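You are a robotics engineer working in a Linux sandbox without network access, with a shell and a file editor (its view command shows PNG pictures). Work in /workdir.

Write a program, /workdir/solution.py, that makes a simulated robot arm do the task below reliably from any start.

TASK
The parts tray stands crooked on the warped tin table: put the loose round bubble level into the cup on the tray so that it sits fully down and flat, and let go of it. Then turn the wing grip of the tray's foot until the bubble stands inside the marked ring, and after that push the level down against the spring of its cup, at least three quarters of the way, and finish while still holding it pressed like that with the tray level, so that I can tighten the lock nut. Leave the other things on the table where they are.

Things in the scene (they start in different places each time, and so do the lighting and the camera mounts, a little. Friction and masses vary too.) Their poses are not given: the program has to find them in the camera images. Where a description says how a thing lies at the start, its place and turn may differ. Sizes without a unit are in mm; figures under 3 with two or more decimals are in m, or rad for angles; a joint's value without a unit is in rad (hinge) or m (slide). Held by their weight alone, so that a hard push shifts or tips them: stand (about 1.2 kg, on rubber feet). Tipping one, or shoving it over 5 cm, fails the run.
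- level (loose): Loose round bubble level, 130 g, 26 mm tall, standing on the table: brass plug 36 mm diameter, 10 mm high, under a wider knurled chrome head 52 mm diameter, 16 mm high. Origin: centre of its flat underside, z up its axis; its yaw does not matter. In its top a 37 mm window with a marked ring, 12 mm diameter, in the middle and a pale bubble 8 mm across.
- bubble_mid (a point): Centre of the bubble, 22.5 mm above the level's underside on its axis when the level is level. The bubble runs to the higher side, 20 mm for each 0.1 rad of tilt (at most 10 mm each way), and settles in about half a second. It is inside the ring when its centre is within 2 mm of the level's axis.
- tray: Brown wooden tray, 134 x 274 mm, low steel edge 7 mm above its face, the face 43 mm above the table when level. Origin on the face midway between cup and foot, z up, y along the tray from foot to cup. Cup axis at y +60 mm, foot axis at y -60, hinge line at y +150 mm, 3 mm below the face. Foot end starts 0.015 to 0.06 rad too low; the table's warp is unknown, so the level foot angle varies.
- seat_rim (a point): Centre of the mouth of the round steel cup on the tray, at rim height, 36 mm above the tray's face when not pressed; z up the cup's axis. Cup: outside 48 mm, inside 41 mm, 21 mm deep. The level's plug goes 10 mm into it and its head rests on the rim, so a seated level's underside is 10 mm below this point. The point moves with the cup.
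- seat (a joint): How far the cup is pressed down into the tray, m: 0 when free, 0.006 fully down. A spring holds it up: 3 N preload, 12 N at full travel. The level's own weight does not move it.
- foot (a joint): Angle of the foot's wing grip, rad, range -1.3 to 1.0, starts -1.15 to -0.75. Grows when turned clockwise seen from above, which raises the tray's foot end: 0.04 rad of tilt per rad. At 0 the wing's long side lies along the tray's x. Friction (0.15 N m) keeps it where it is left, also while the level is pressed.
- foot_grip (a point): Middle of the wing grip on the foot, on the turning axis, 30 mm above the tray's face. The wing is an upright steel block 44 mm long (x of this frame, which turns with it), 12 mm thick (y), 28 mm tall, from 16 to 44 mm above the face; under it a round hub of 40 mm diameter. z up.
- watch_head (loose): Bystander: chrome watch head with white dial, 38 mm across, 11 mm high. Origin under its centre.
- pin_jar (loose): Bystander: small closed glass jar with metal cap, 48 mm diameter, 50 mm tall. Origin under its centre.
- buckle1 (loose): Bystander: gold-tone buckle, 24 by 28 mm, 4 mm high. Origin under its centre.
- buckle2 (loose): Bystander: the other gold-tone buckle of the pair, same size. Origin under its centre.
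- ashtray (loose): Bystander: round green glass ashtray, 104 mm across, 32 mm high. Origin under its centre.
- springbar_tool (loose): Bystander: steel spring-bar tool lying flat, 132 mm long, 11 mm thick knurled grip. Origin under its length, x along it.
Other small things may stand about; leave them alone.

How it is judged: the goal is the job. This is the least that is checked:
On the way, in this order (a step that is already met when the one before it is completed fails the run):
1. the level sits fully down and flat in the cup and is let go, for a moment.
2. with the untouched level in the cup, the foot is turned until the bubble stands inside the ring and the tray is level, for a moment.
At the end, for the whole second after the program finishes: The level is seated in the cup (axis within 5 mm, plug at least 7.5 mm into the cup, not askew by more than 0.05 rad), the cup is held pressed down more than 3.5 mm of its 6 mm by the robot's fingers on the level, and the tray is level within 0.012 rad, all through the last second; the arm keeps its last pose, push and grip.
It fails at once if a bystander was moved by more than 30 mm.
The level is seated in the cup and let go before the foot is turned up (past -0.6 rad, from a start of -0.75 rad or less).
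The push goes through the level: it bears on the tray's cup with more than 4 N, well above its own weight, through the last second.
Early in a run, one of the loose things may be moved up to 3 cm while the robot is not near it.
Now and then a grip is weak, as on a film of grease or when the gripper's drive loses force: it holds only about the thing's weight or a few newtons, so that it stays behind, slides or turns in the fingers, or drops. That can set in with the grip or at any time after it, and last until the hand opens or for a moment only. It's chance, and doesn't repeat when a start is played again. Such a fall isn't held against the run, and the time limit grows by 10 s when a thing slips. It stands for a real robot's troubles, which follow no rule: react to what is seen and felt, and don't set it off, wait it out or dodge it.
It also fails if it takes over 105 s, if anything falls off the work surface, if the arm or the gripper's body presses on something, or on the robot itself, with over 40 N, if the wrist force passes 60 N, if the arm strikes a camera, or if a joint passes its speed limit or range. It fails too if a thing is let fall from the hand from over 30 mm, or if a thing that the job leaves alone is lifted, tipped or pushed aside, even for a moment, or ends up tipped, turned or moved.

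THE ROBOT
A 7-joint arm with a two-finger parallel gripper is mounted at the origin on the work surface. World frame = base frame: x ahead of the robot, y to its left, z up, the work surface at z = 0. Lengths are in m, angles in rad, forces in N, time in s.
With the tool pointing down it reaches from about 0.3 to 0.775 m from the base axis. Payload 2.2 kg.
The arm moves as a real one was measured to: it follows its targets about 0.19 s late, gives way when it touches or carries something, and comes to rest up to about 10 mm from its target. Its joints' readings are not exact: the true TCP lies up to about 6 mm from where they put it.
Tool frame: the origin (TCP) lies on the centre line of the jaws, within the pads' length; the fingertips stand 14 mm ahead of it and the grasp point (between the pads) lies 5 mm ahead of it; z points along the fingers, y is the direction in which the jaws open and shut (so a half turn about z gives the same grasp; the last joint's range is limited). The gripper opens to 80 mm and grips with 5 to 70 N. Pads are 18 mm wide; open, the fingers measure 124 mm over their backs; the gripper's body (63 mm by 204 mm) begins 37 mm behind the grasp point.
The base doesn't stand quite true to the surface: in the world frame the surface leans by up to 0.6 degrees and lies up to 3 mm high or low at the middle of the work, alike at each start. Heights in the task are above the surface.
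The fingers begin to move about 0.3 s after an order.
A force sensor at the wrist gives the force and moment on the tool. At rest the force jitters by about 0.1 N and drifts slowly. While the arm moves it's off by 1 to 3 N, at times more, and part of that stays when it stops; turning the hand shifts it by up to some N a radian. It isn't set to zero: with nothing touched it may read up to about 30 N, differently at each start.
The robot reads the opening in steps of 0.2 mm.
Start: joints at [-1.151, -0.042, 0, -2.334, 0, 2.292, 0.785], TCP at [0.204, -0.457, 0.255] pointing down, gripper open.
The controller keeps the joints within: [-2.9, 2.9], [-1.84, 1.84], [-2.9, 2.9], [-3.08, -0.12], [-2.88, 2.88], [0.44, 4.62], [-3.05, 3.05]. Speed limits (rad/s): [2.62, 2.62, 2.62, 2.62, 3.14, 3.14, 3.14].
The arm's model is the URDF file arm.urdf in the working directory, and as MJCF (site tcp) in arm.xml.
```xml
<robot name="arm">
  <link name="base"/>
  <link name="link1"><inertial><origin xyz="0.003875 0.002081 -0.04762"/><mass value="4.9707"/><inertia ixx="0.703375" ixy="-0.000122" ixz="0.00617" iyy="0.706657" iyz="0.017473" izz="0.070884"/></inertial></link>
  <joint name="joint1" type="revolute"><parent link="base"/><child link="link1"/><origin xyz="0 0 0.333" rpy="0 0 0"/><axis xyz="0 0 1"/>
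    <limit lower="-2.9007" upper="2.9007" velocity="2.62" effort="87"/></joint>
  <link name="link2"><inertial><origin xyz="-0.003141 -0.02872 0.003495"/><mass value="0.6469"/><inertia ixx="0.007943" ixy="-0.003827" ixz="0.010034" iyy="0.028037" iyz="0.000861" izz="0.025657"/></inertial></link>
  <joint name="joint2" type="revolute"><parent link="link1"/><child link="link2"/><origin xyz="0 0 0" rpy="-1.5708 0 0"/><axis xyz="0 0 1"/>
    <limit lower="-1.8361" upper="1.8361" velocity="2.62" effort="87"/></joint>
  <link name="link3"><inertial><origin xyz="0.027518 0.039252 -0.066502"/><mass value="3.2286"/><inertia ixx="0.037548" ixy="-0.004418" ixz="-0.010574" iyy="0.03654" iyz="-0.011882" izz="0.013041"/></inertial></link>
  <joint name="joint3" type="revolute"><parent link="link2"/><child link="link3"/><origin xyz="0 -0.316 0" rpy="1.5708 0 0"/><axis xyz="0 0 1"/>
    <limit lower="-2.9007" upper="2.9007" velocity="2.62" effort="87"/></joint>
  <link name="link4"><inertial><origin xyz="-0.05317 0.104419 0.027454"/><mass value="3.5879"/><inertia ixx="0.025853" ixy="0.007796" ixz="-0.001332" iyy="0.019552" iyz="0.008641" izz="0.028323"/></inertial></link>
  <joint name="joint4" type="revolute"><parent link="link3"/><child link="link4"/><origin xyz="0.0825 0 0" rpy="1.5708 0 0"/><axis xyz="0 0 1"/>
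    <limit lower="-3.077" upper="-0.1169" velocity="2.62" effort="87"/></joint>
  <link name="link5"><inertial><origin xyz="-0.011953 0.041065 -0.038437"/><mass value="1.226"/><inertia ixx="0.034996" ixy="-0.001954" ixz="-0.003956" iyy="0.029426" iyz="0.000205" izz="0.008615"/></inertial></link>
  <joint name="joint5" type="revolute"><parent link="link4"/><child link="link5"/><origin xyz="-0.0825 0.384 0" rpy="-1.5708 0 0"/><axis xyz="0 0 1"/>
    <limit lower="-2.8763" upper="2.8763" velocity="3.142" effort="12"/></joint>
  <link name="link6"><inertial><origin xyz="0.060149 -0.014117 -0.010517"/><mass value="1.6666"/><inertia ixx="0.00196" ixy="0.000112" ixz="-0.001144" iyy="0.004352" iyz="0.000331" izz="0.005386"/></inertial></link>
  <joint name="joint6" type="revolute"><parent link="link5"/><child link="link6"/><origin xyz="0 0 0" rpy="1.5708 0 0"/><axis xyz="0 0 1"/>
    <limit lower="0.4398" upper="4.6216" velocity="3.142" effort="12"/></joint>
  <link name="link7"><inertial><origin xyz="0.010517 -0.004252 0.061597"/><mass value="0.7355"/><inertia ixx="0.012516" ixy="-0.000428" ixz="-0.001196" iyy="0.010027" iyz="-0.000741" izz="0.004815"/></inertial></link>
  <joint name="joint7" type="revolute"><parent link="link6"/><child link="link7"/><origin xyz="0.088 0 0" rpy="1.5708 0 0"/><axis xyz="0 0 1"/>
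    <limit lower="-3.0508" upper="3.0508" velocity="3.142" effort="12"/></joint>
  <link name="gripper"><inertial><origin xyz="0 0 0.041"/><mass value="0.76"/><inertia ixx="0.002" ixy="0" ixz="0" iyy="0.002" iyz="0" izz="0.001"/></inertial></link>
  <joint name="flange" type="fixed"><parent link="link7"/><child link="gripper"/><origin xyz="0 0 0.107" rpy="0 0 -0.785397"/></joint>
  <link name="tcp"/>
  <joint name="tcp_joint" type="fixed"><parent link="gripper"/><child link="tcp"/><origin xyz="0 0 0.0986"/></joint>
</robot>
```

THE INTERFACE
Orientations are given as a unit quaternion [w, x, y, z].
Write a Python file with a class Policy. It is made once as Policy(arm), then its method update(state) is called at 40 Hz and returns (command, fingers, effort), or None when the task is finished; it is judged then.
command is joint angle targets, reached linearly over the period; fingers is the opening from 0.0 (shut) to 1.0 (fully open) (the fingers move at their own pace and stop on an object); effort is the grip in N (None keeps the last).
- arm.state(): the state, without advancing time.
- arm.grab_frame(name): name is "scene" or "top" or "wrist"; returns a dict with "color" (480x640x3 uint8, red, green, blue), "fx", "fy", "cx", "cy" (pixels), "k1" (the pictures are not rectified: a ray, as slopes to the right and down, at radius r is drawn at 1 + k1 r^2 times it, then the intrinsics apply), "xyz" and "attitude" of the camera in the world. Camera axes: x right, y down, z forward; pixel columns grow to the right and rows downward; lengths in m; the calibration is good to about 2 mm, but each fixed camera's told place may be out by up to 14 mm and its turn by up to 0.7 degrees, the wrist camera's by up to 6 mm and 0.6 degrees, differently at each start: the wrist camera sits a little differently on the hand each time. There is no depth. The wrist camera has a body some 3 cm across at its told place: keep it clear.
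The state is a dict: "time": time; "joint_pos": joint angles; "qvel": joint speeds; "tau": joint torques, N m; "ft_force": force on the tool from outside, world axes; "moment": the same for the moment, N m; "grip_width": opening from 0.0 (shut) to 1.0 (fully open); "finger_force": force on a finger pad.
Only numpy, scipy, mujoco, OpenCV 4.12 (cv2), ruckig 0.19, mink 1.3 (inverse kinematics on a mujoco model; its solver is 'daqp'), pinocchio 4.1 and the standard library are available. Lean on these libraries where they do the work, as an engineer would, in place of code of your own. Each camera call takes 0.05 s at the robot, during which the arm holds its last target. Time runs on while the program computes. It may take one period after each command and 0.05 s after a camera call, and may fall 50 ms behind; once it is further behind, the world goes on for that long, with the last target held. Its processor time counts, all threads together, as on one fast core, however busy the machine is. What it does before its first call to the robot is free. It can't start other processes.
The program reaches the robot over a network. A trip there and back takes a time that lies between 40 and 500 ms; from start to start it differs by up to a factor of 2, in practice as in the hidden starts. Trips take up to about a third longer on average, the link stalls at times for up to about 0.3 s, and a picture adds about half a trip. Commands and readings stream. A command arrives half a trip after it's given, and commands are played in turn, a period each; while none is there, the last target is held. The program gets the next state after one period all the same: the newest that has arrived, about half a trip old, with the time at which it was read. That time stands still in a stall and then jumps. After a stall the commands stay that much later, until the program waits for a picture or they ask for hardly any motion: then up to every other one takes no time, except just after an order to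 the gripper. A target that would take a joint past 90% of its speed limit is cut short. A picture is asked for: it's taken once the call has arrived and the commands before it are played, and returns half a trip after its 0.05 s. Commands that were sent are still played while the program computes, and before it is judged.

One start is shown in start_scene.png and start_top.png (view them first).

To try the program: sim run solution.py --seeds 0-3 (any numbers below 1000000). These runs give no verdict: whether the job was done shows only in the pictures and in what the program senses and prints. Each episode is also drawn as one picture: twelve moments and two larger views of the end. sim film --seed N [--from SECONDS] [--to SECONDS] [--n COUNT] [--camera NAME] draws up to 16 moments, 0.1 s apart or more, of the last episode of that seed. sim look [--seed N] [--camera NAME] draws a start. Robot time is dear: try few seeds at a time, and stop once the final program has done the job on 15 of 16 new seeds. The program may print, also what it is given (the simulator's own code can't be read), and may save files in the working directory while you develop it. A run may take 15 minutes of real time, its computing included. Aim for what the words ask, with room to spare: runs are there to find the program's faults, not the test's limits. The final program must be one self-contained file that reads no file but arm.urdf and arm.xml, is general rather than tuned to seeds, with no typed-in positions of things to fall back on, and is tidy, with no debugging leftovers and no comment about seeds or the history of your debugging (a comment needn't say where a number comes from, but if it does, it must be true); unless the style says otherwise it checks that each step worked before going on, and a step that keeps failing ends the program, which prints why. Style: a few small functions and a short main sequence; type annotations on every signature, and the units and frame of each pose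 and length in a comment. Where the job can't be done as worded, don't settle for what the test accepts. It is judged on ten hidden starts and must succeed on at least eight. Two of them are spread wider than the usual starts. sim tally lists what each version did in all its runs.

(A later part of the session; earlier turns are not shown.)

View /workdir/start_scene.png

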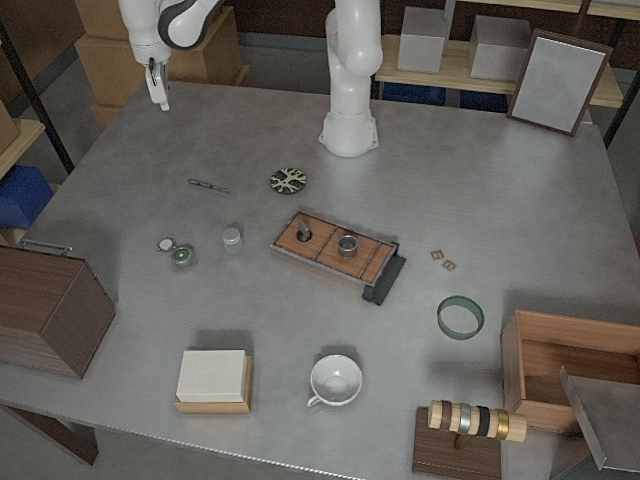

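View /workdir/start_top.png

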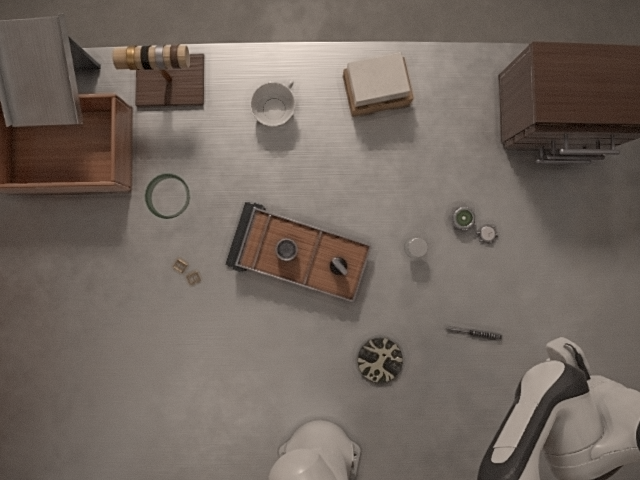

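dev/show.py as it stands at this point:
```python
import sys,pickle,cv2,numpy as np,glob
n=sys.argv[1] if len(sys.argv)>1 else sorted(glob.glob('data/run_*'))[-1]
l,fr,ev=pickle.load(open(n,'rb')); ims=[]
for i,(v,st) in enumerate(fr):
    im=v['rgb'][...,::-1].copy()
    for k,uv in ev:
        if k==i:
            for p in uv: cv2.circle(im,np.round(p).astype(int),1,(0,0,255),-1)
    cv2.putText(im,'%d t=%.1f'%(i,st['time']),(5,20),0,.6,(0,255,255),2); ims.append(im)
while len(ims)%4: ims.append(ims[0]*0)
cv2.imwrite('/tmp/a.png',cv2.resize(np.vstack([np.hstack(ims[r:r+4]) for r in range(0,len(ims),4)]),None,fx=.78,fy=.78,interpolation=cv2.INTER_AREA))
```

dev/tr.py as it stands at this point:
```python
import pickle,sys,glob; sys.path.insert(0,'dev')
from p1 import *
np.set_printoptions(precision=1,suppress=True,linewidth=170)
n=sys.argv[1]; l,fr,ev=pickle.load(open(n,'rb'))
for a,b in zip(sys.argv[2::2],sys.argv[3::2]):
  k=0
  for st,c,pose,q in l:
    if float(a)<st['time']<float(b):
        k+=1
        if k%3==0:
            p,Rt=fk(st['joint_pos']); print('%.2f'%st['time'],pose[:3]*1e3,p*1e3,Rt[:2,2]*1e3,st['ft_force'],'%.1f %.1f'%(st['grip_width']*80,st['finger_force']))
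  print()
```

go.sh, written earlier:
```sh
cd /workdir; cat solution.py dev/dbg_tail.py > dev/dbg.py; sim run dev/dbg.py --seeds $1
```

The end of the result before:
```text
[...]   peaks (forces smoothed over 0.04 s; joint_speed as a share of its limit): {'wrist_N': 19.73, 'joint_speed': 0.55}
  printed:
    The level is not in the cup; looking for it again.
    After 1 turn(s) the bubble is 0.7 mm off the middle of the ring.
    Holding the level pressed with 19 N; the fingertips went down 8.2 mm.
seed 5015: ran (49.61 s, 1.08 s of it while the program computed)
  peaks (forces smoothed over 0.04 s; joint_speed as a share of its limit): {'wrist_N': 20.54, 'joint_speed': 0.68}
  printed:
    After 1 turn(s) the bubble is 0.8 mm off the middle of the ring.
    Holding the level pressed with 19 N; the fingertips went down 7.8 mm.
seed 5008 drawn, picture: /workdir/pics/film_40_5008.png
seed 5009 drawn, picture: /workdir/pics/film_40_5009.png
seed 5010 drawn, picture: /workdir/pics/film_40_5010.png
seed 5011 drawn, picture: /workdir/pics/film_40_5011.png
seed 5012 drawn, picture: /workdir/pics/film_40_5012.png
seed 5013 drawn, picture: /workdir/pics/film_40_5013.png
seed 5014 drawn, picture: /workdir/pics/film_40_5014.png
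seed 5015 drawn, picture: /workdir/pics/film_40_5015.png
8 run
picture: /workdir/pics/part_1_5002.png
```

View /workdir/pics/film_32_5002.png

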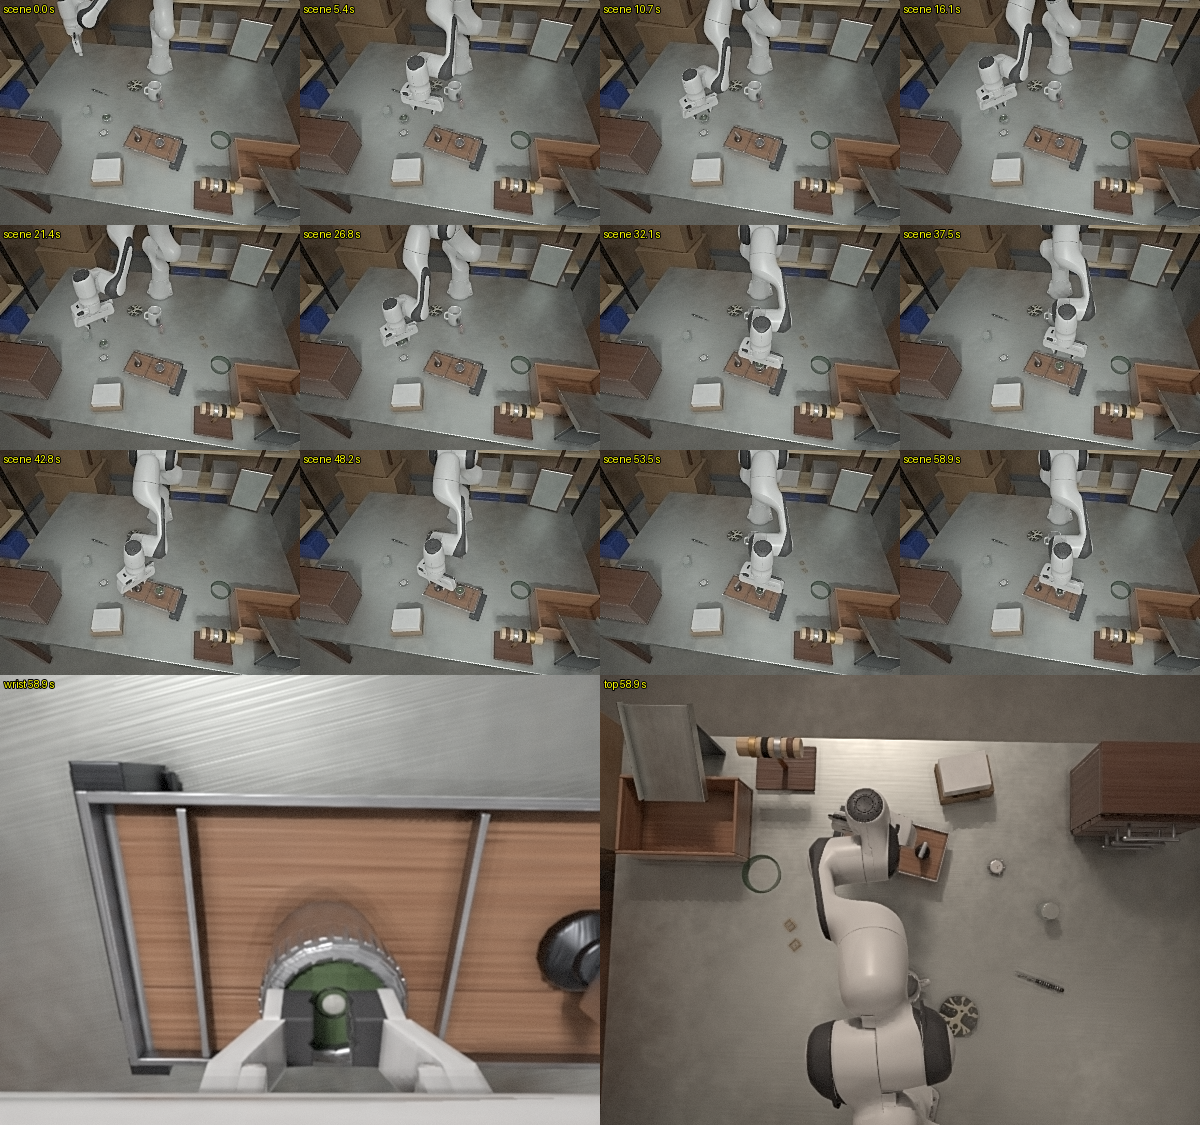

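```bash
cd /workdir; sim film --seed 5014 --from 6 --to 18 --n 16 --camera wrist; cp $(ls -t pics/part_*_5014.png | head -1) /tmp/c.png; for s in $(seq 5000 5015); do f=$(sim look --seed $s --camera top | awk '{print $2}'); mv $f tops/s$s.png; done; python - <<'E'
import cv2,glob,numpy as np
A=[];B=[]
for s in range(5000,5016):
    im=cv2.imread(glob.glob(f'pics/film_*_{s}.png')[0]); w=im[675:,:600]; t=im[675:,600:]
    c=cv2.resize(w[240:440,210:440],(460,400),interpolation=cv2.INTER_CUBIC); cv2.putText(c,str(s),(5,20),0,.7,(0,255,255),2); A.append(c)
    s0=cv2.resize(cv2.imread(f'tops/s{s}.png'),(600,450),interpolation=cv2.INTER_AREA)
    g0,g1=[cv2.cvtColor(x,cv2.COLOR_BGR2GRAY) for x in (s0,t)]
    d=cv2.convertScaleAbs(np.dstack([g1,g1,g0])[60:400,80:570],alpha=1.3); cv2.putText(d,str(s),(5,20),0,.7,(0,255,255),2); B.append(d)
for n,X in (('a',A),('b',B)): cv2.imwrite(f'/tmp/{n}.png',np.vstack([np.hstack(X[r:r+4]) for r in range(0,16,4)]))
E
sim tally | tail -8; md5sum solution.py
```

View /tmp/a.png

View /tmp/b.png

View /tmp/c.png

```text
picture: /workdir/pics/part_2_5014.png
version 6, dev/dbg_s10.py: 1 runs, on seeds 10; peak wrist force 6 N, highest fall 76 mm, largest shift of a thing to be left alone 0 mm
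version 7, dev/dbg_s11.py: 1 runs, on seeds 11; peak wrist force 20 N, highest fall 47 mm, largest shift of a thing to be left alone 0 mm
version 8, dev/dbg.py: 1 runs, on seeds 10; peak wrist force 21 N, highest fall 0 mm, largest shift of a thing to be left alone 0 mm
version 9, dev/dbg_s12.py: 1 runs, on seeds 12; peak wrist force 22 N, highest fall 0 mm, largest shift of a thing to be left alone 0 mm
version 10, dev/dbg_s13.py: 1 runs, on seeds 13; peak wrist force 20 N, highest fall 0 mm, largest shift of a thing to be left alone 0 mm
version 11, dev/dbg.py: 6 runs, on seeds 108,110-112,116,120; peak wrist force 22 N, highest fall 0 mm, largest shift of a thing to be left alone 0 mm
version 12, dev/dbg.py: 1 runs, on seeds 110; peak wrist force 20 N, highest fall 0 mm, largest shift of a thing to be left alone 0 mm
version 13, solution.py as it stands: 16 runs, on seeds 5000-5015; peak wrist force 22 N, highest fall 0 mm, largest shift of a thing to be left alone 0 mm
8c1cafe4f860f7de5e8931ca2d18a60f  solution.py
```

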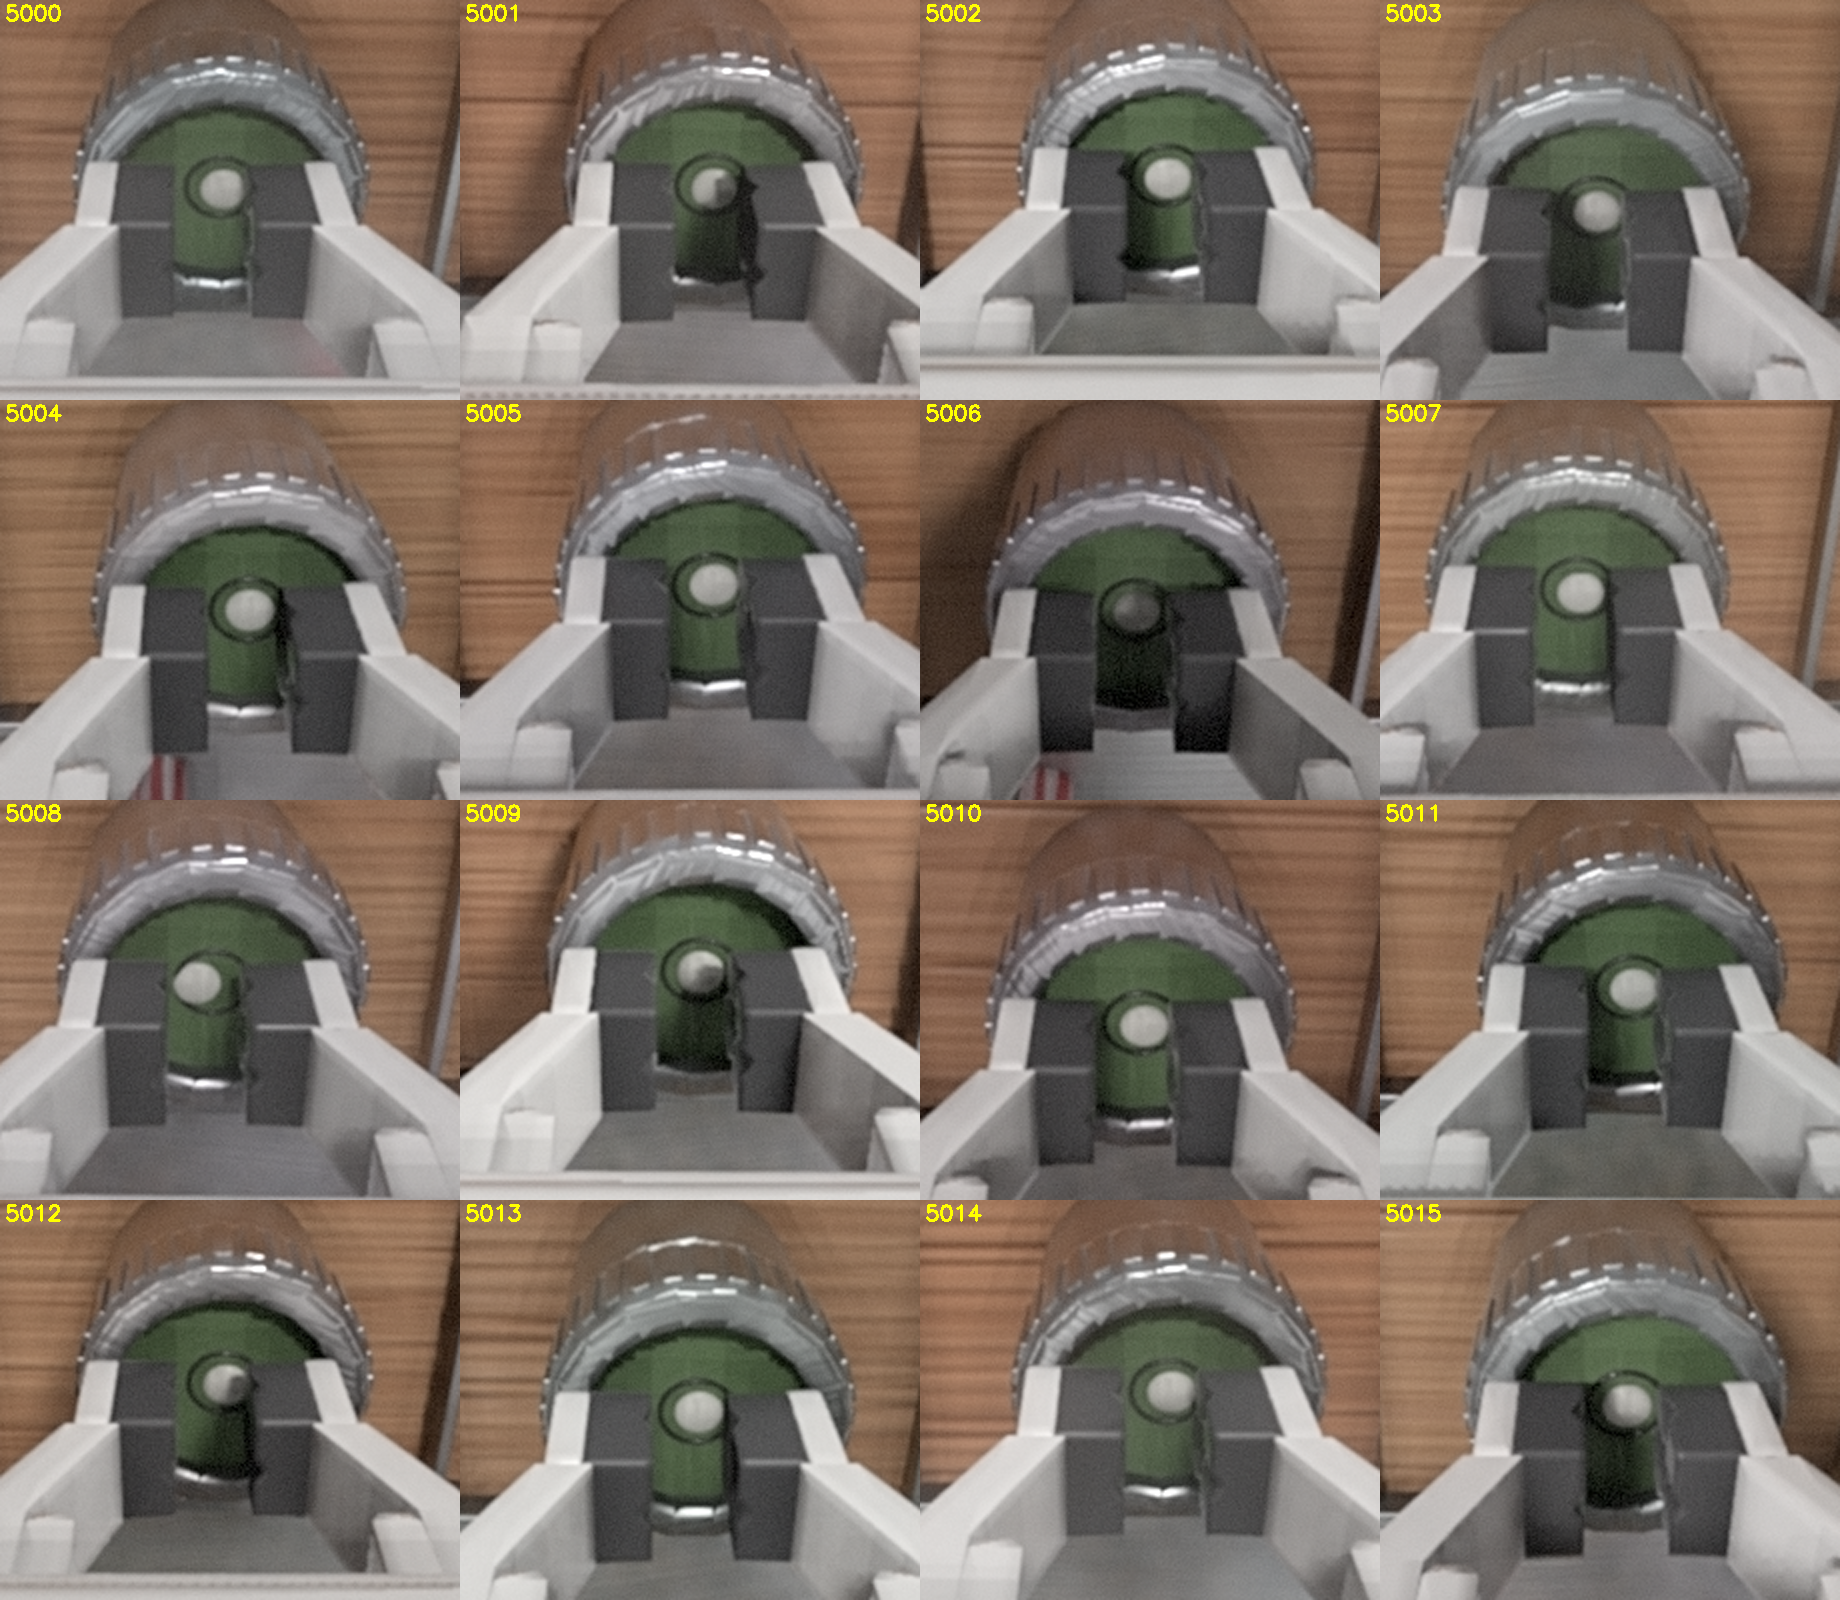

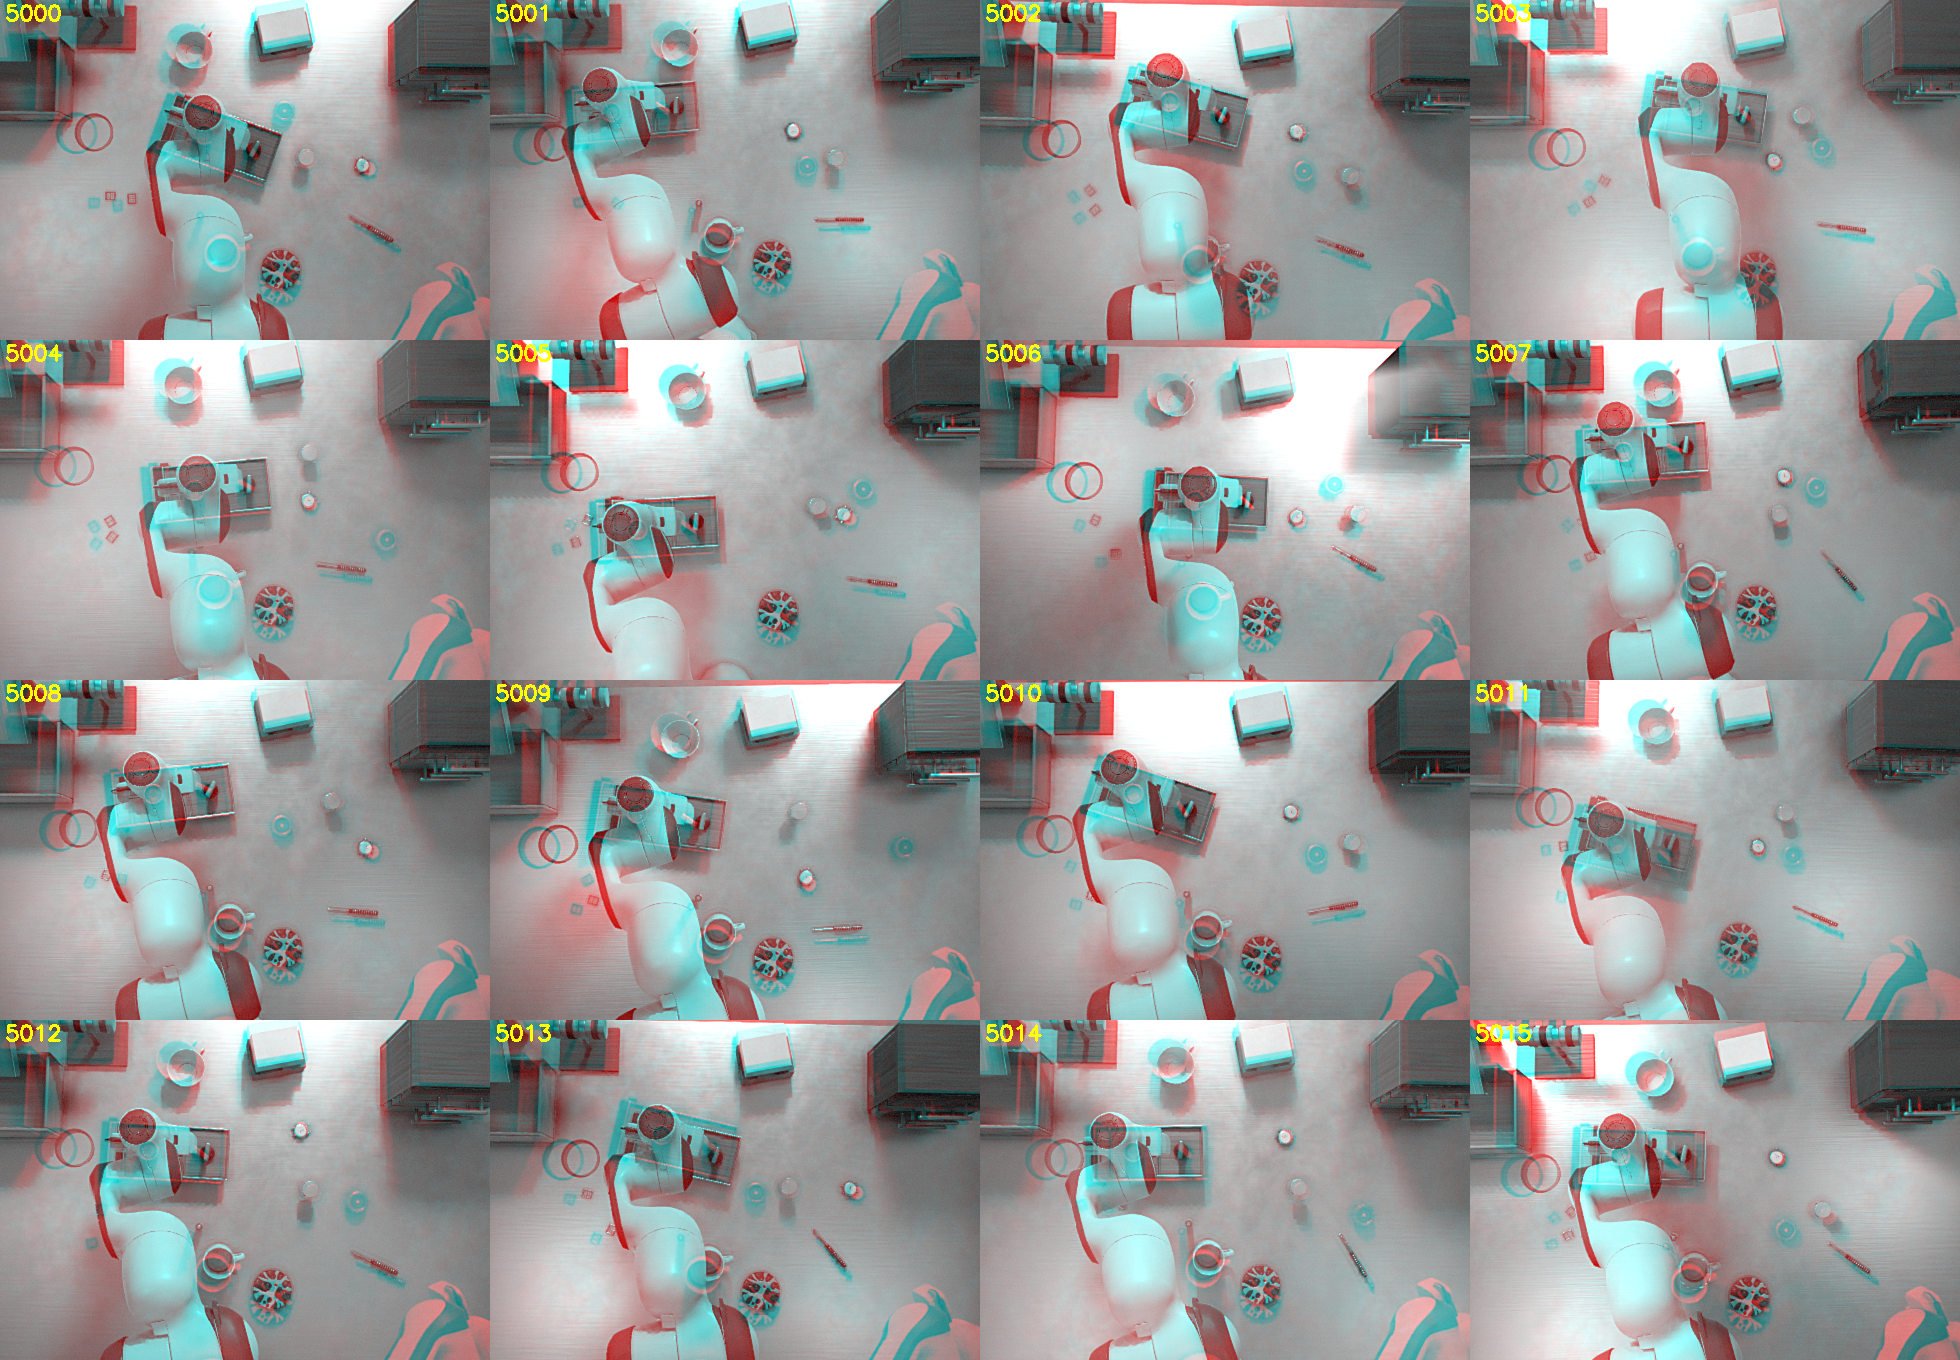

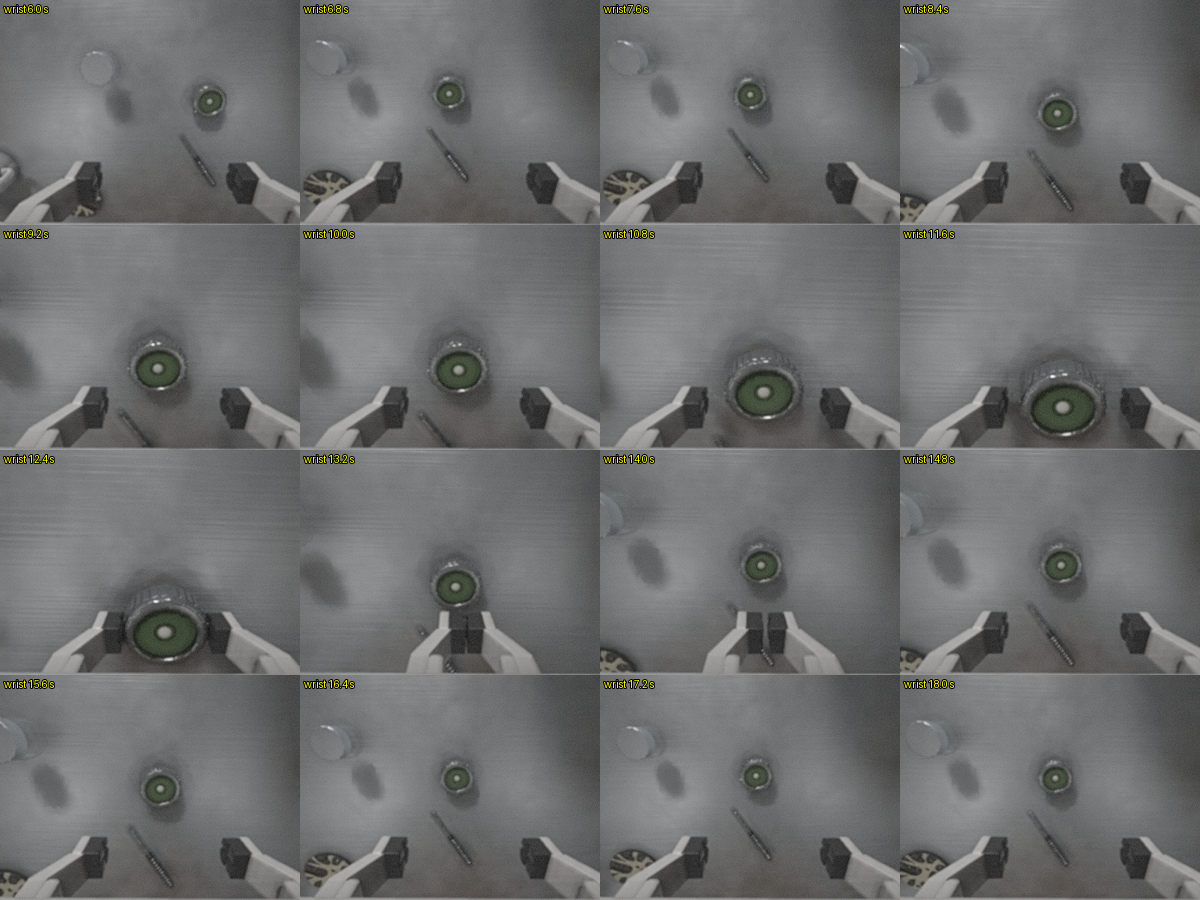

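```bash
cd /workdir; sim film --seed 5008 --from 46 --to 56 --n 16 --camera wrist; cp $(ls -t pics/part_*_5008.png | head -1) /tmp/c.png; bash dev/go.sh 5008; f=$(ls data/run_* | tail -1); python dev/show.py; python - <<E
import pickle
l=pickle.load(open('$f','rb'))[0]; print(l[-1][0]['time']); open('/tmp/tt','w').write('%f %f'%(l[-1][0]['time']-4.5,l[-1][0]['time']))
E
python dev/tr.py $f $(cat /tmp/tt)
```

View /tmp/c.png

View /tmp/a.png

```text
picture: /workdir/pics/part_3_5008.png
seed 5008: ran (40.41 s, 1.09 s of it while the program computed)
  peaks (forces smoothed over 0.04 s; joint_speed as a share of its limit): {'wrist_N': 3.31, 'joint_speed': 0.54}
  printed:
      0.2 find_tray T[596.6 167.1  79. ] yaw 0.08 droop 0.000 [0.791]
      0.2 spot_level [ 524.3 -141.7   22.3] [0.074]
      0.8 align [ 2.  -1.2  2.3] [0.88] trip 0.18
      4.0 find_tray T[615.9 174.6  79. ] yaw 0.16 droop 0.000 [0.71]
      4.0 measure_rim [616.4 172.3  75.9] [1.0]
      6.4 spot_level [ 560.3 -117.7   22.3] [0.068, 0.064, 0.055, 0.045, 0.036]
      6.4 measure_level L[ 561.1 -117.    20.2] ax[-0. -0.] [1.0]
      6.4 jar_caps []
      6.4 clearest_yaw 0.494 []
      9.4 spot_level [ 559.1 -117.    20.2] [0.075]
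      9.4 measure_level L[ 561.3 -116.    23. ] ax[-0.  0.] [0.95, 1.0]
     12.4 settle -> True tcp [ 561.3 -116.1   27.6] err [-0.1 -0.  -0. ] F [-0.3  0.1 -0.3] w 72.1
     13.3 grip -> None tcp [ 561.3 -116.3   27.6] err [-0.1 -0.2 -0. ] F [-0.4 -0.3 -0.1] w 50.5
     14.5 pick -> True tcp [ 567.1 -117.6  131.7] err [ 5.8 -1.6  3.8] F [-0.5 -0.4 -0.3] w 50.5
     16.8 find_tray T[616.4 174.3  79. ] yaw 0.16 droop 0.000 [0.535]
     16.8 measure_rim [617.  170.5  75.9] [0.86]
     16.8 measure_level L[618.3 171.9 125.7] ax[-0.  0.] [0.79, 0.89]
     16.8 measure_bubble [-0.8 -2.   0. ] [0.787]
     19.7 settle -> True tcp [617.  170.4 108. ] err [0.6 0.1 0.1] F [0.4 0.3 0. ] w 50.5
     22.1 grip -> None tcp [613.9 169.7  89.4] err [-2.4 -0.5 -2.5] F [ 0.2 -0.1  1.2] w 72.1
     22.3 lower_and_release -> True tcp [613.9 169.7  89.4] err [-2.4 -0.5 -2.4] F [ 0.2 -0.1  1.1] w 72.1
     22.3 insert -> (T[617.  170.5  75.9] yaw 0.16 droop 0.000, [617.  170.5  75.9]) tcp [613.9 169.7  89.4] err [-2.4 -0.5 -2.4] F [ 0.2 -0.1  1.1] w 72.1
     24.6 measure_level L[615.6 170.9  88.9] ax[-0. -0.] [1.0, 1.0]
     24.6 measure_bubble [-0.4 11.6  0. ] [0.666]
     26.8 measure_wing ([632.2  53.2  77.6], 1.178) [0.339, 0.342]
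     28.8 settle -> True tcp [630.4  53.1  72.8] err [-1.8 -0.   0.2] F [ 0.  -0.1 -0.3] w 56.0
     30.0 grip -> None tcp [630.6  53.2  73. ] err [-1.6 -0.   0.3] F [ 0.  -0.2  0.2] w 11.7
     34.3 grip -> None tcp [630.9  52.8  85. ] err [-1.2 -0.4  0.2] F [ 0.5 -0.7 -0.2] w 56.0
     34.3 turn_foot -> -0.261 tcp [630.9  52.8  85. ] err [-1.2 -0.4  0.2] F [ 0.5 -0.7 -0.2] w 56.0
     36.9 measure_level L[615.3 173.8  95.5] ax[-0.  0.] [1.0, 0.97]
     38.7 measure_level L[614.5 173.4  95.5] ax[-0.  0.] [1.0, 0.99]
    Stopped: the level no longer sits in the cup.
    data/run_17992215102.pkl
seed 5008 drawn, picture: /workdir/pics/film_41_5008.png
1 run
38.45
34.01 [632.2  53.2  84.7] [630.9  52.8  85. ] [-4.7 -2.3] [-4.2 19.6  8.6] 53.7 0.0
34.08 [632.2  53.2  84.7] [630.9  52.8  85. ] [-4.7 -2.3] [-4.3 19.7  8.7] 55.4 0.0
34.16 [632.2  53.2  84.7] [630.9  52.8  85. ] [-4.6 -2.3] [-4.3 19.8  8.7] 56.0 0.0
34.23 [632.2  53.2  84.7] [630.9  52.8  85. ] [-4.6 -2.3] [-4.2 19.7  8.8] 56.0 0.0
34.30 [632.2  53.2  84.8] [630.9  52.8  85. ] [-4.7 -2.2] [-4.4 19.7  8.7] 56.0 0.0
34.38 [632.2  53.2  85.4] [630.9  52.8  85. ] [-4.7 -2.3] [-4.3 19.8  8.6] 56.0 0.0
34.46 [632.2  53.2  88.3] [630.9  52.8  85. ] [-4.7 -2.3] [-4.3 19.6  8.7] 56.0 0.0
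34.53 [632.2  53.2  94.7] [630.9  52.8  85. ] [-4.7 -2.3] [-4.4 19.6  8.6] 56.0 0.0
34.60 [632.2  53.2 103.6] [630.9  52.8  85. ] [-4.7 -2.3] [-4.3 19.8  8.6] 56.0 0.0
34.67 [632.2  53.2 113.2] [630.9  52.8  85. ] [-4.6 -2.3] [-4.5 19.5  8.7] 56.0 0.0
34.76 [632.2  53.2 122. ] [631.2  52.8  85.9] [-3.4 -2.1] [-3.8 20.   8.5] 56.0 0.0
34.83 [632.2  53.2 128.2] [631.5  52.9  88.5] [-2.9 -2.1] [-4.5 19.7  8.4] 56.0 0.0
34.89 [632.2  53.2 130.9] [631.7  52.9  92.3] [-3.3 -2.1] [-4.4 20.3  8.3] 56.0 0.0
34.98 [632.2  53.2 131.5] [632.1  52.9 101.7] [-3.7 -2.1] [-4.5 19.4  8.7] 56.0 0.0
35.06 [632.1  53.3 131.5] [632.6  53.  111.3] [-3.4 -2. ] [-4.1 19.9  9.5] 56.0 0.0
35.13 [630.9  54.5 132.3] [633.   53.  120.9] [-2.1 -1.9] [-4.3 19.7  8.7] 56.0 0.0
35.21 [626.8  58.5 133.1] [633.4  53.  128.5] [-0.3 -1.7] [-4.3 20.2  9.7] 56.0 0.0
35.27 [619.5  66.4 134. ] [633.5  53.1 132.8] [ 1.2 -1.5] [-4.5 19.9 10. ] 56.0 0.0
35.36 [610.2  78.2 134.9] [633.1  53.1 134.6] [ 2.  -1.4] [-4.3 19.5  9.1] 56.0 0.0
35.43 [600.5  93.  135.7] [631.8  53.6 134.1] [ 0.1 -1.6] [-4.3 19.2  8.6] 56.0 0.0
35.50 [590.9 109.4 136.6] [629.8  55.2 133. ] [-1.3 -1.7] [-4.5 18.9  8.1] 56.0 0.0
35.58 [581.2 125.4 137.4] [626.   59.6 131.5] [-2.2 -1.8] [-4.  18.5  8.4] 56.0 0.0
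35.65 [571.6 139.6 138.3] [620.2  67.8 130.5] [-2.8 -1.7] [-2.3 17.6  8.5] 56.0 0.0
35.73 [562.7 150.3 139.2] [612.6  80.2 130.2] [-3.3 -1.4] [-5.  18.   8.9] 56.0 0.0
35.80 [556.2 157.  140. ] [603.6  96.2 130.7] [-3.7 -1.1] [-5.2 19.1  9.4] 56.0 0.0
35.88 [553.1 160.1 140.9] [592.6 116.1 132. ] [-3.8 -0.7] [-4.8 19.4  8.3] 56.0 0.0
35.95 [552.4 160.8 141.4] [583.4 131.7 133.2] [-3.7 -0.6] [-5.4 19.9  8. ] 56.0 0.0
36.02 [552.4 160.8 141.5] [574.2 145.4 134.4] [-3.6 -0.7] [-5.7 20.5  8.6] 56.0 0.0
36.11 [552.4 160.8 141.5] [563.  158.9 136.1] [-3.7 -0.8] [-5.  21.6  8.3] 56.0 0.0
36.18 [552.4 160.8 141.5] [556.2 164.8 137.5] [-5.1 -1.3] [-5.5 21.8  7.9] 56.0 0.0
36.25 [552.4 160.8 141.5] [552.5 166.4 138.9] [-6.1 -1.6] [-6.  21.1  9. ] 56.0 0.0
36.32 [552.4 160.8 141.5] [550.9 165.8 140.1] [-6.1 -1.8] [-5.2 20.3  9.3] 56.0 0.0
36.40 [552.4 160.8 141.5] [550.3 164.4 141. ] [-5.6 -2.3] [-4.2 20.2  9.1] 56.0 0.0
36.48 [552.4 160.8 141.5] [550.2 163.3 141.3] [-5.4 -2.9] [-4.2 19.7  8.8] 56.0 0.0
36.55 [552.4 160.8 141.5] [550.2 162.9 141.2] [-5.6 -3.1] [-4.2 19.9  8.5] 56.0 0.0
36.98 [552.4 160.8 141.5] [550.  162.8 141. ] [-6.  -3.3] [-4.3 19.9  8.6] 56.0 0.0
37.05 [552.5 160.5 141.5] [550.  162.8 141. ] [-6.1 -3.3] [-4.2 20.   8.4] 56.0 0.0
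37.12 [552.8 159.6 141.5] [550.  162.8 141. ] [-6.1 -3.4] [-4.3 20.2  8.5] 56.0 0.0
37.19 [553.5 157.8 141.5] [550.  162.8 141. ] [-6.1 -3.3] [-4.1 20.1  8.5] 56.0 0.0
37.27 [554.6 154.9 141.5] [550.  162.8 141. ] [-6.1 -3.3] [-4.3 19.9  8.5] 56.0 0.0
37.34 [555.9 151.4 141.5] [550.  162.6 141. ] [-6.1 -3.3] [-4.5 20.4  8.4] 56.0 0.0
37.41 [557.3 147.6 141.5] [550.3 161.7 141. ] [-6.1 -3.3] [-4.2 20.7  8.2] 56.0 0.0
37.50 [558.7 144.  141.5] [551.  159.2 141. ] [-6.1 -3.3] [-5.3 19.8  9. ] 56.0 0.0
37.57 [559.8 140.9 141.5] [551.8 156.8 141.1] [-5.9 -3.2] [-4.6 20.9  8.5] 56.0 0.0
37.65 [560.7 138.7 141.5] [553.2 153.  141.4] [-5.2 -3. ] [-4.6 20.2  9.1] 56.0 0.0
37.73 [561.1 137.5 141.5] [554.7 149.2 141.7] [-4.4 -2.7] [-5.  19.9  9.5] 56.0 0.0
37.80 [561.3 137.1 141.5] [556.1 145.3 142. ] [-3.7 -2.5] [-4.3 20.1  8.7] 56.0 0.0
37.87 [561.3 137.  141.5] [557.4 142.  142.1] [-3.1 -2.3] [-4.8 20.1 10.2] 56.0 0.0
37.95 [561.3 137.  141.5] [558.7 138.5 142.2] [-2.7 -2.2] [-5.4 20.4  9. ] 56.0 0.0
38.02 [561.3 137.  141.5] [559.5 136.4 142.2] [-2.5 -2.1] [-4.1 20.5  8.5] 56.0 0.0
38.09 [561.3 137.  141.5] [559.8 135.5 142.1] [-2.4 -2.1] [-4.2 20.3  8.5] 56.0 0.0
38.17 [561.3 137.  141.5] [560.  135.3 142. ] [-2.4 -2.1] [-4.7 20.3  8.5] 56.0 0.0
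38.25 [561.3 137.  141.5] [560.  135.3 141.9] [-2.5 -2.1] [-4.8 19.9  8.6] 56.0 0.0
38.32 [561.3 137.  141.5] [560.  135.3 141.9] [-2.5 -2.1] [-4.5 20.   8.9] 56.0 0.0
38.38 [561.3 137.  141.5] [560.  135.3 141.9] [-2.5 -2.1] [-4.7 20.2  8.7] 56.0 0.0
```

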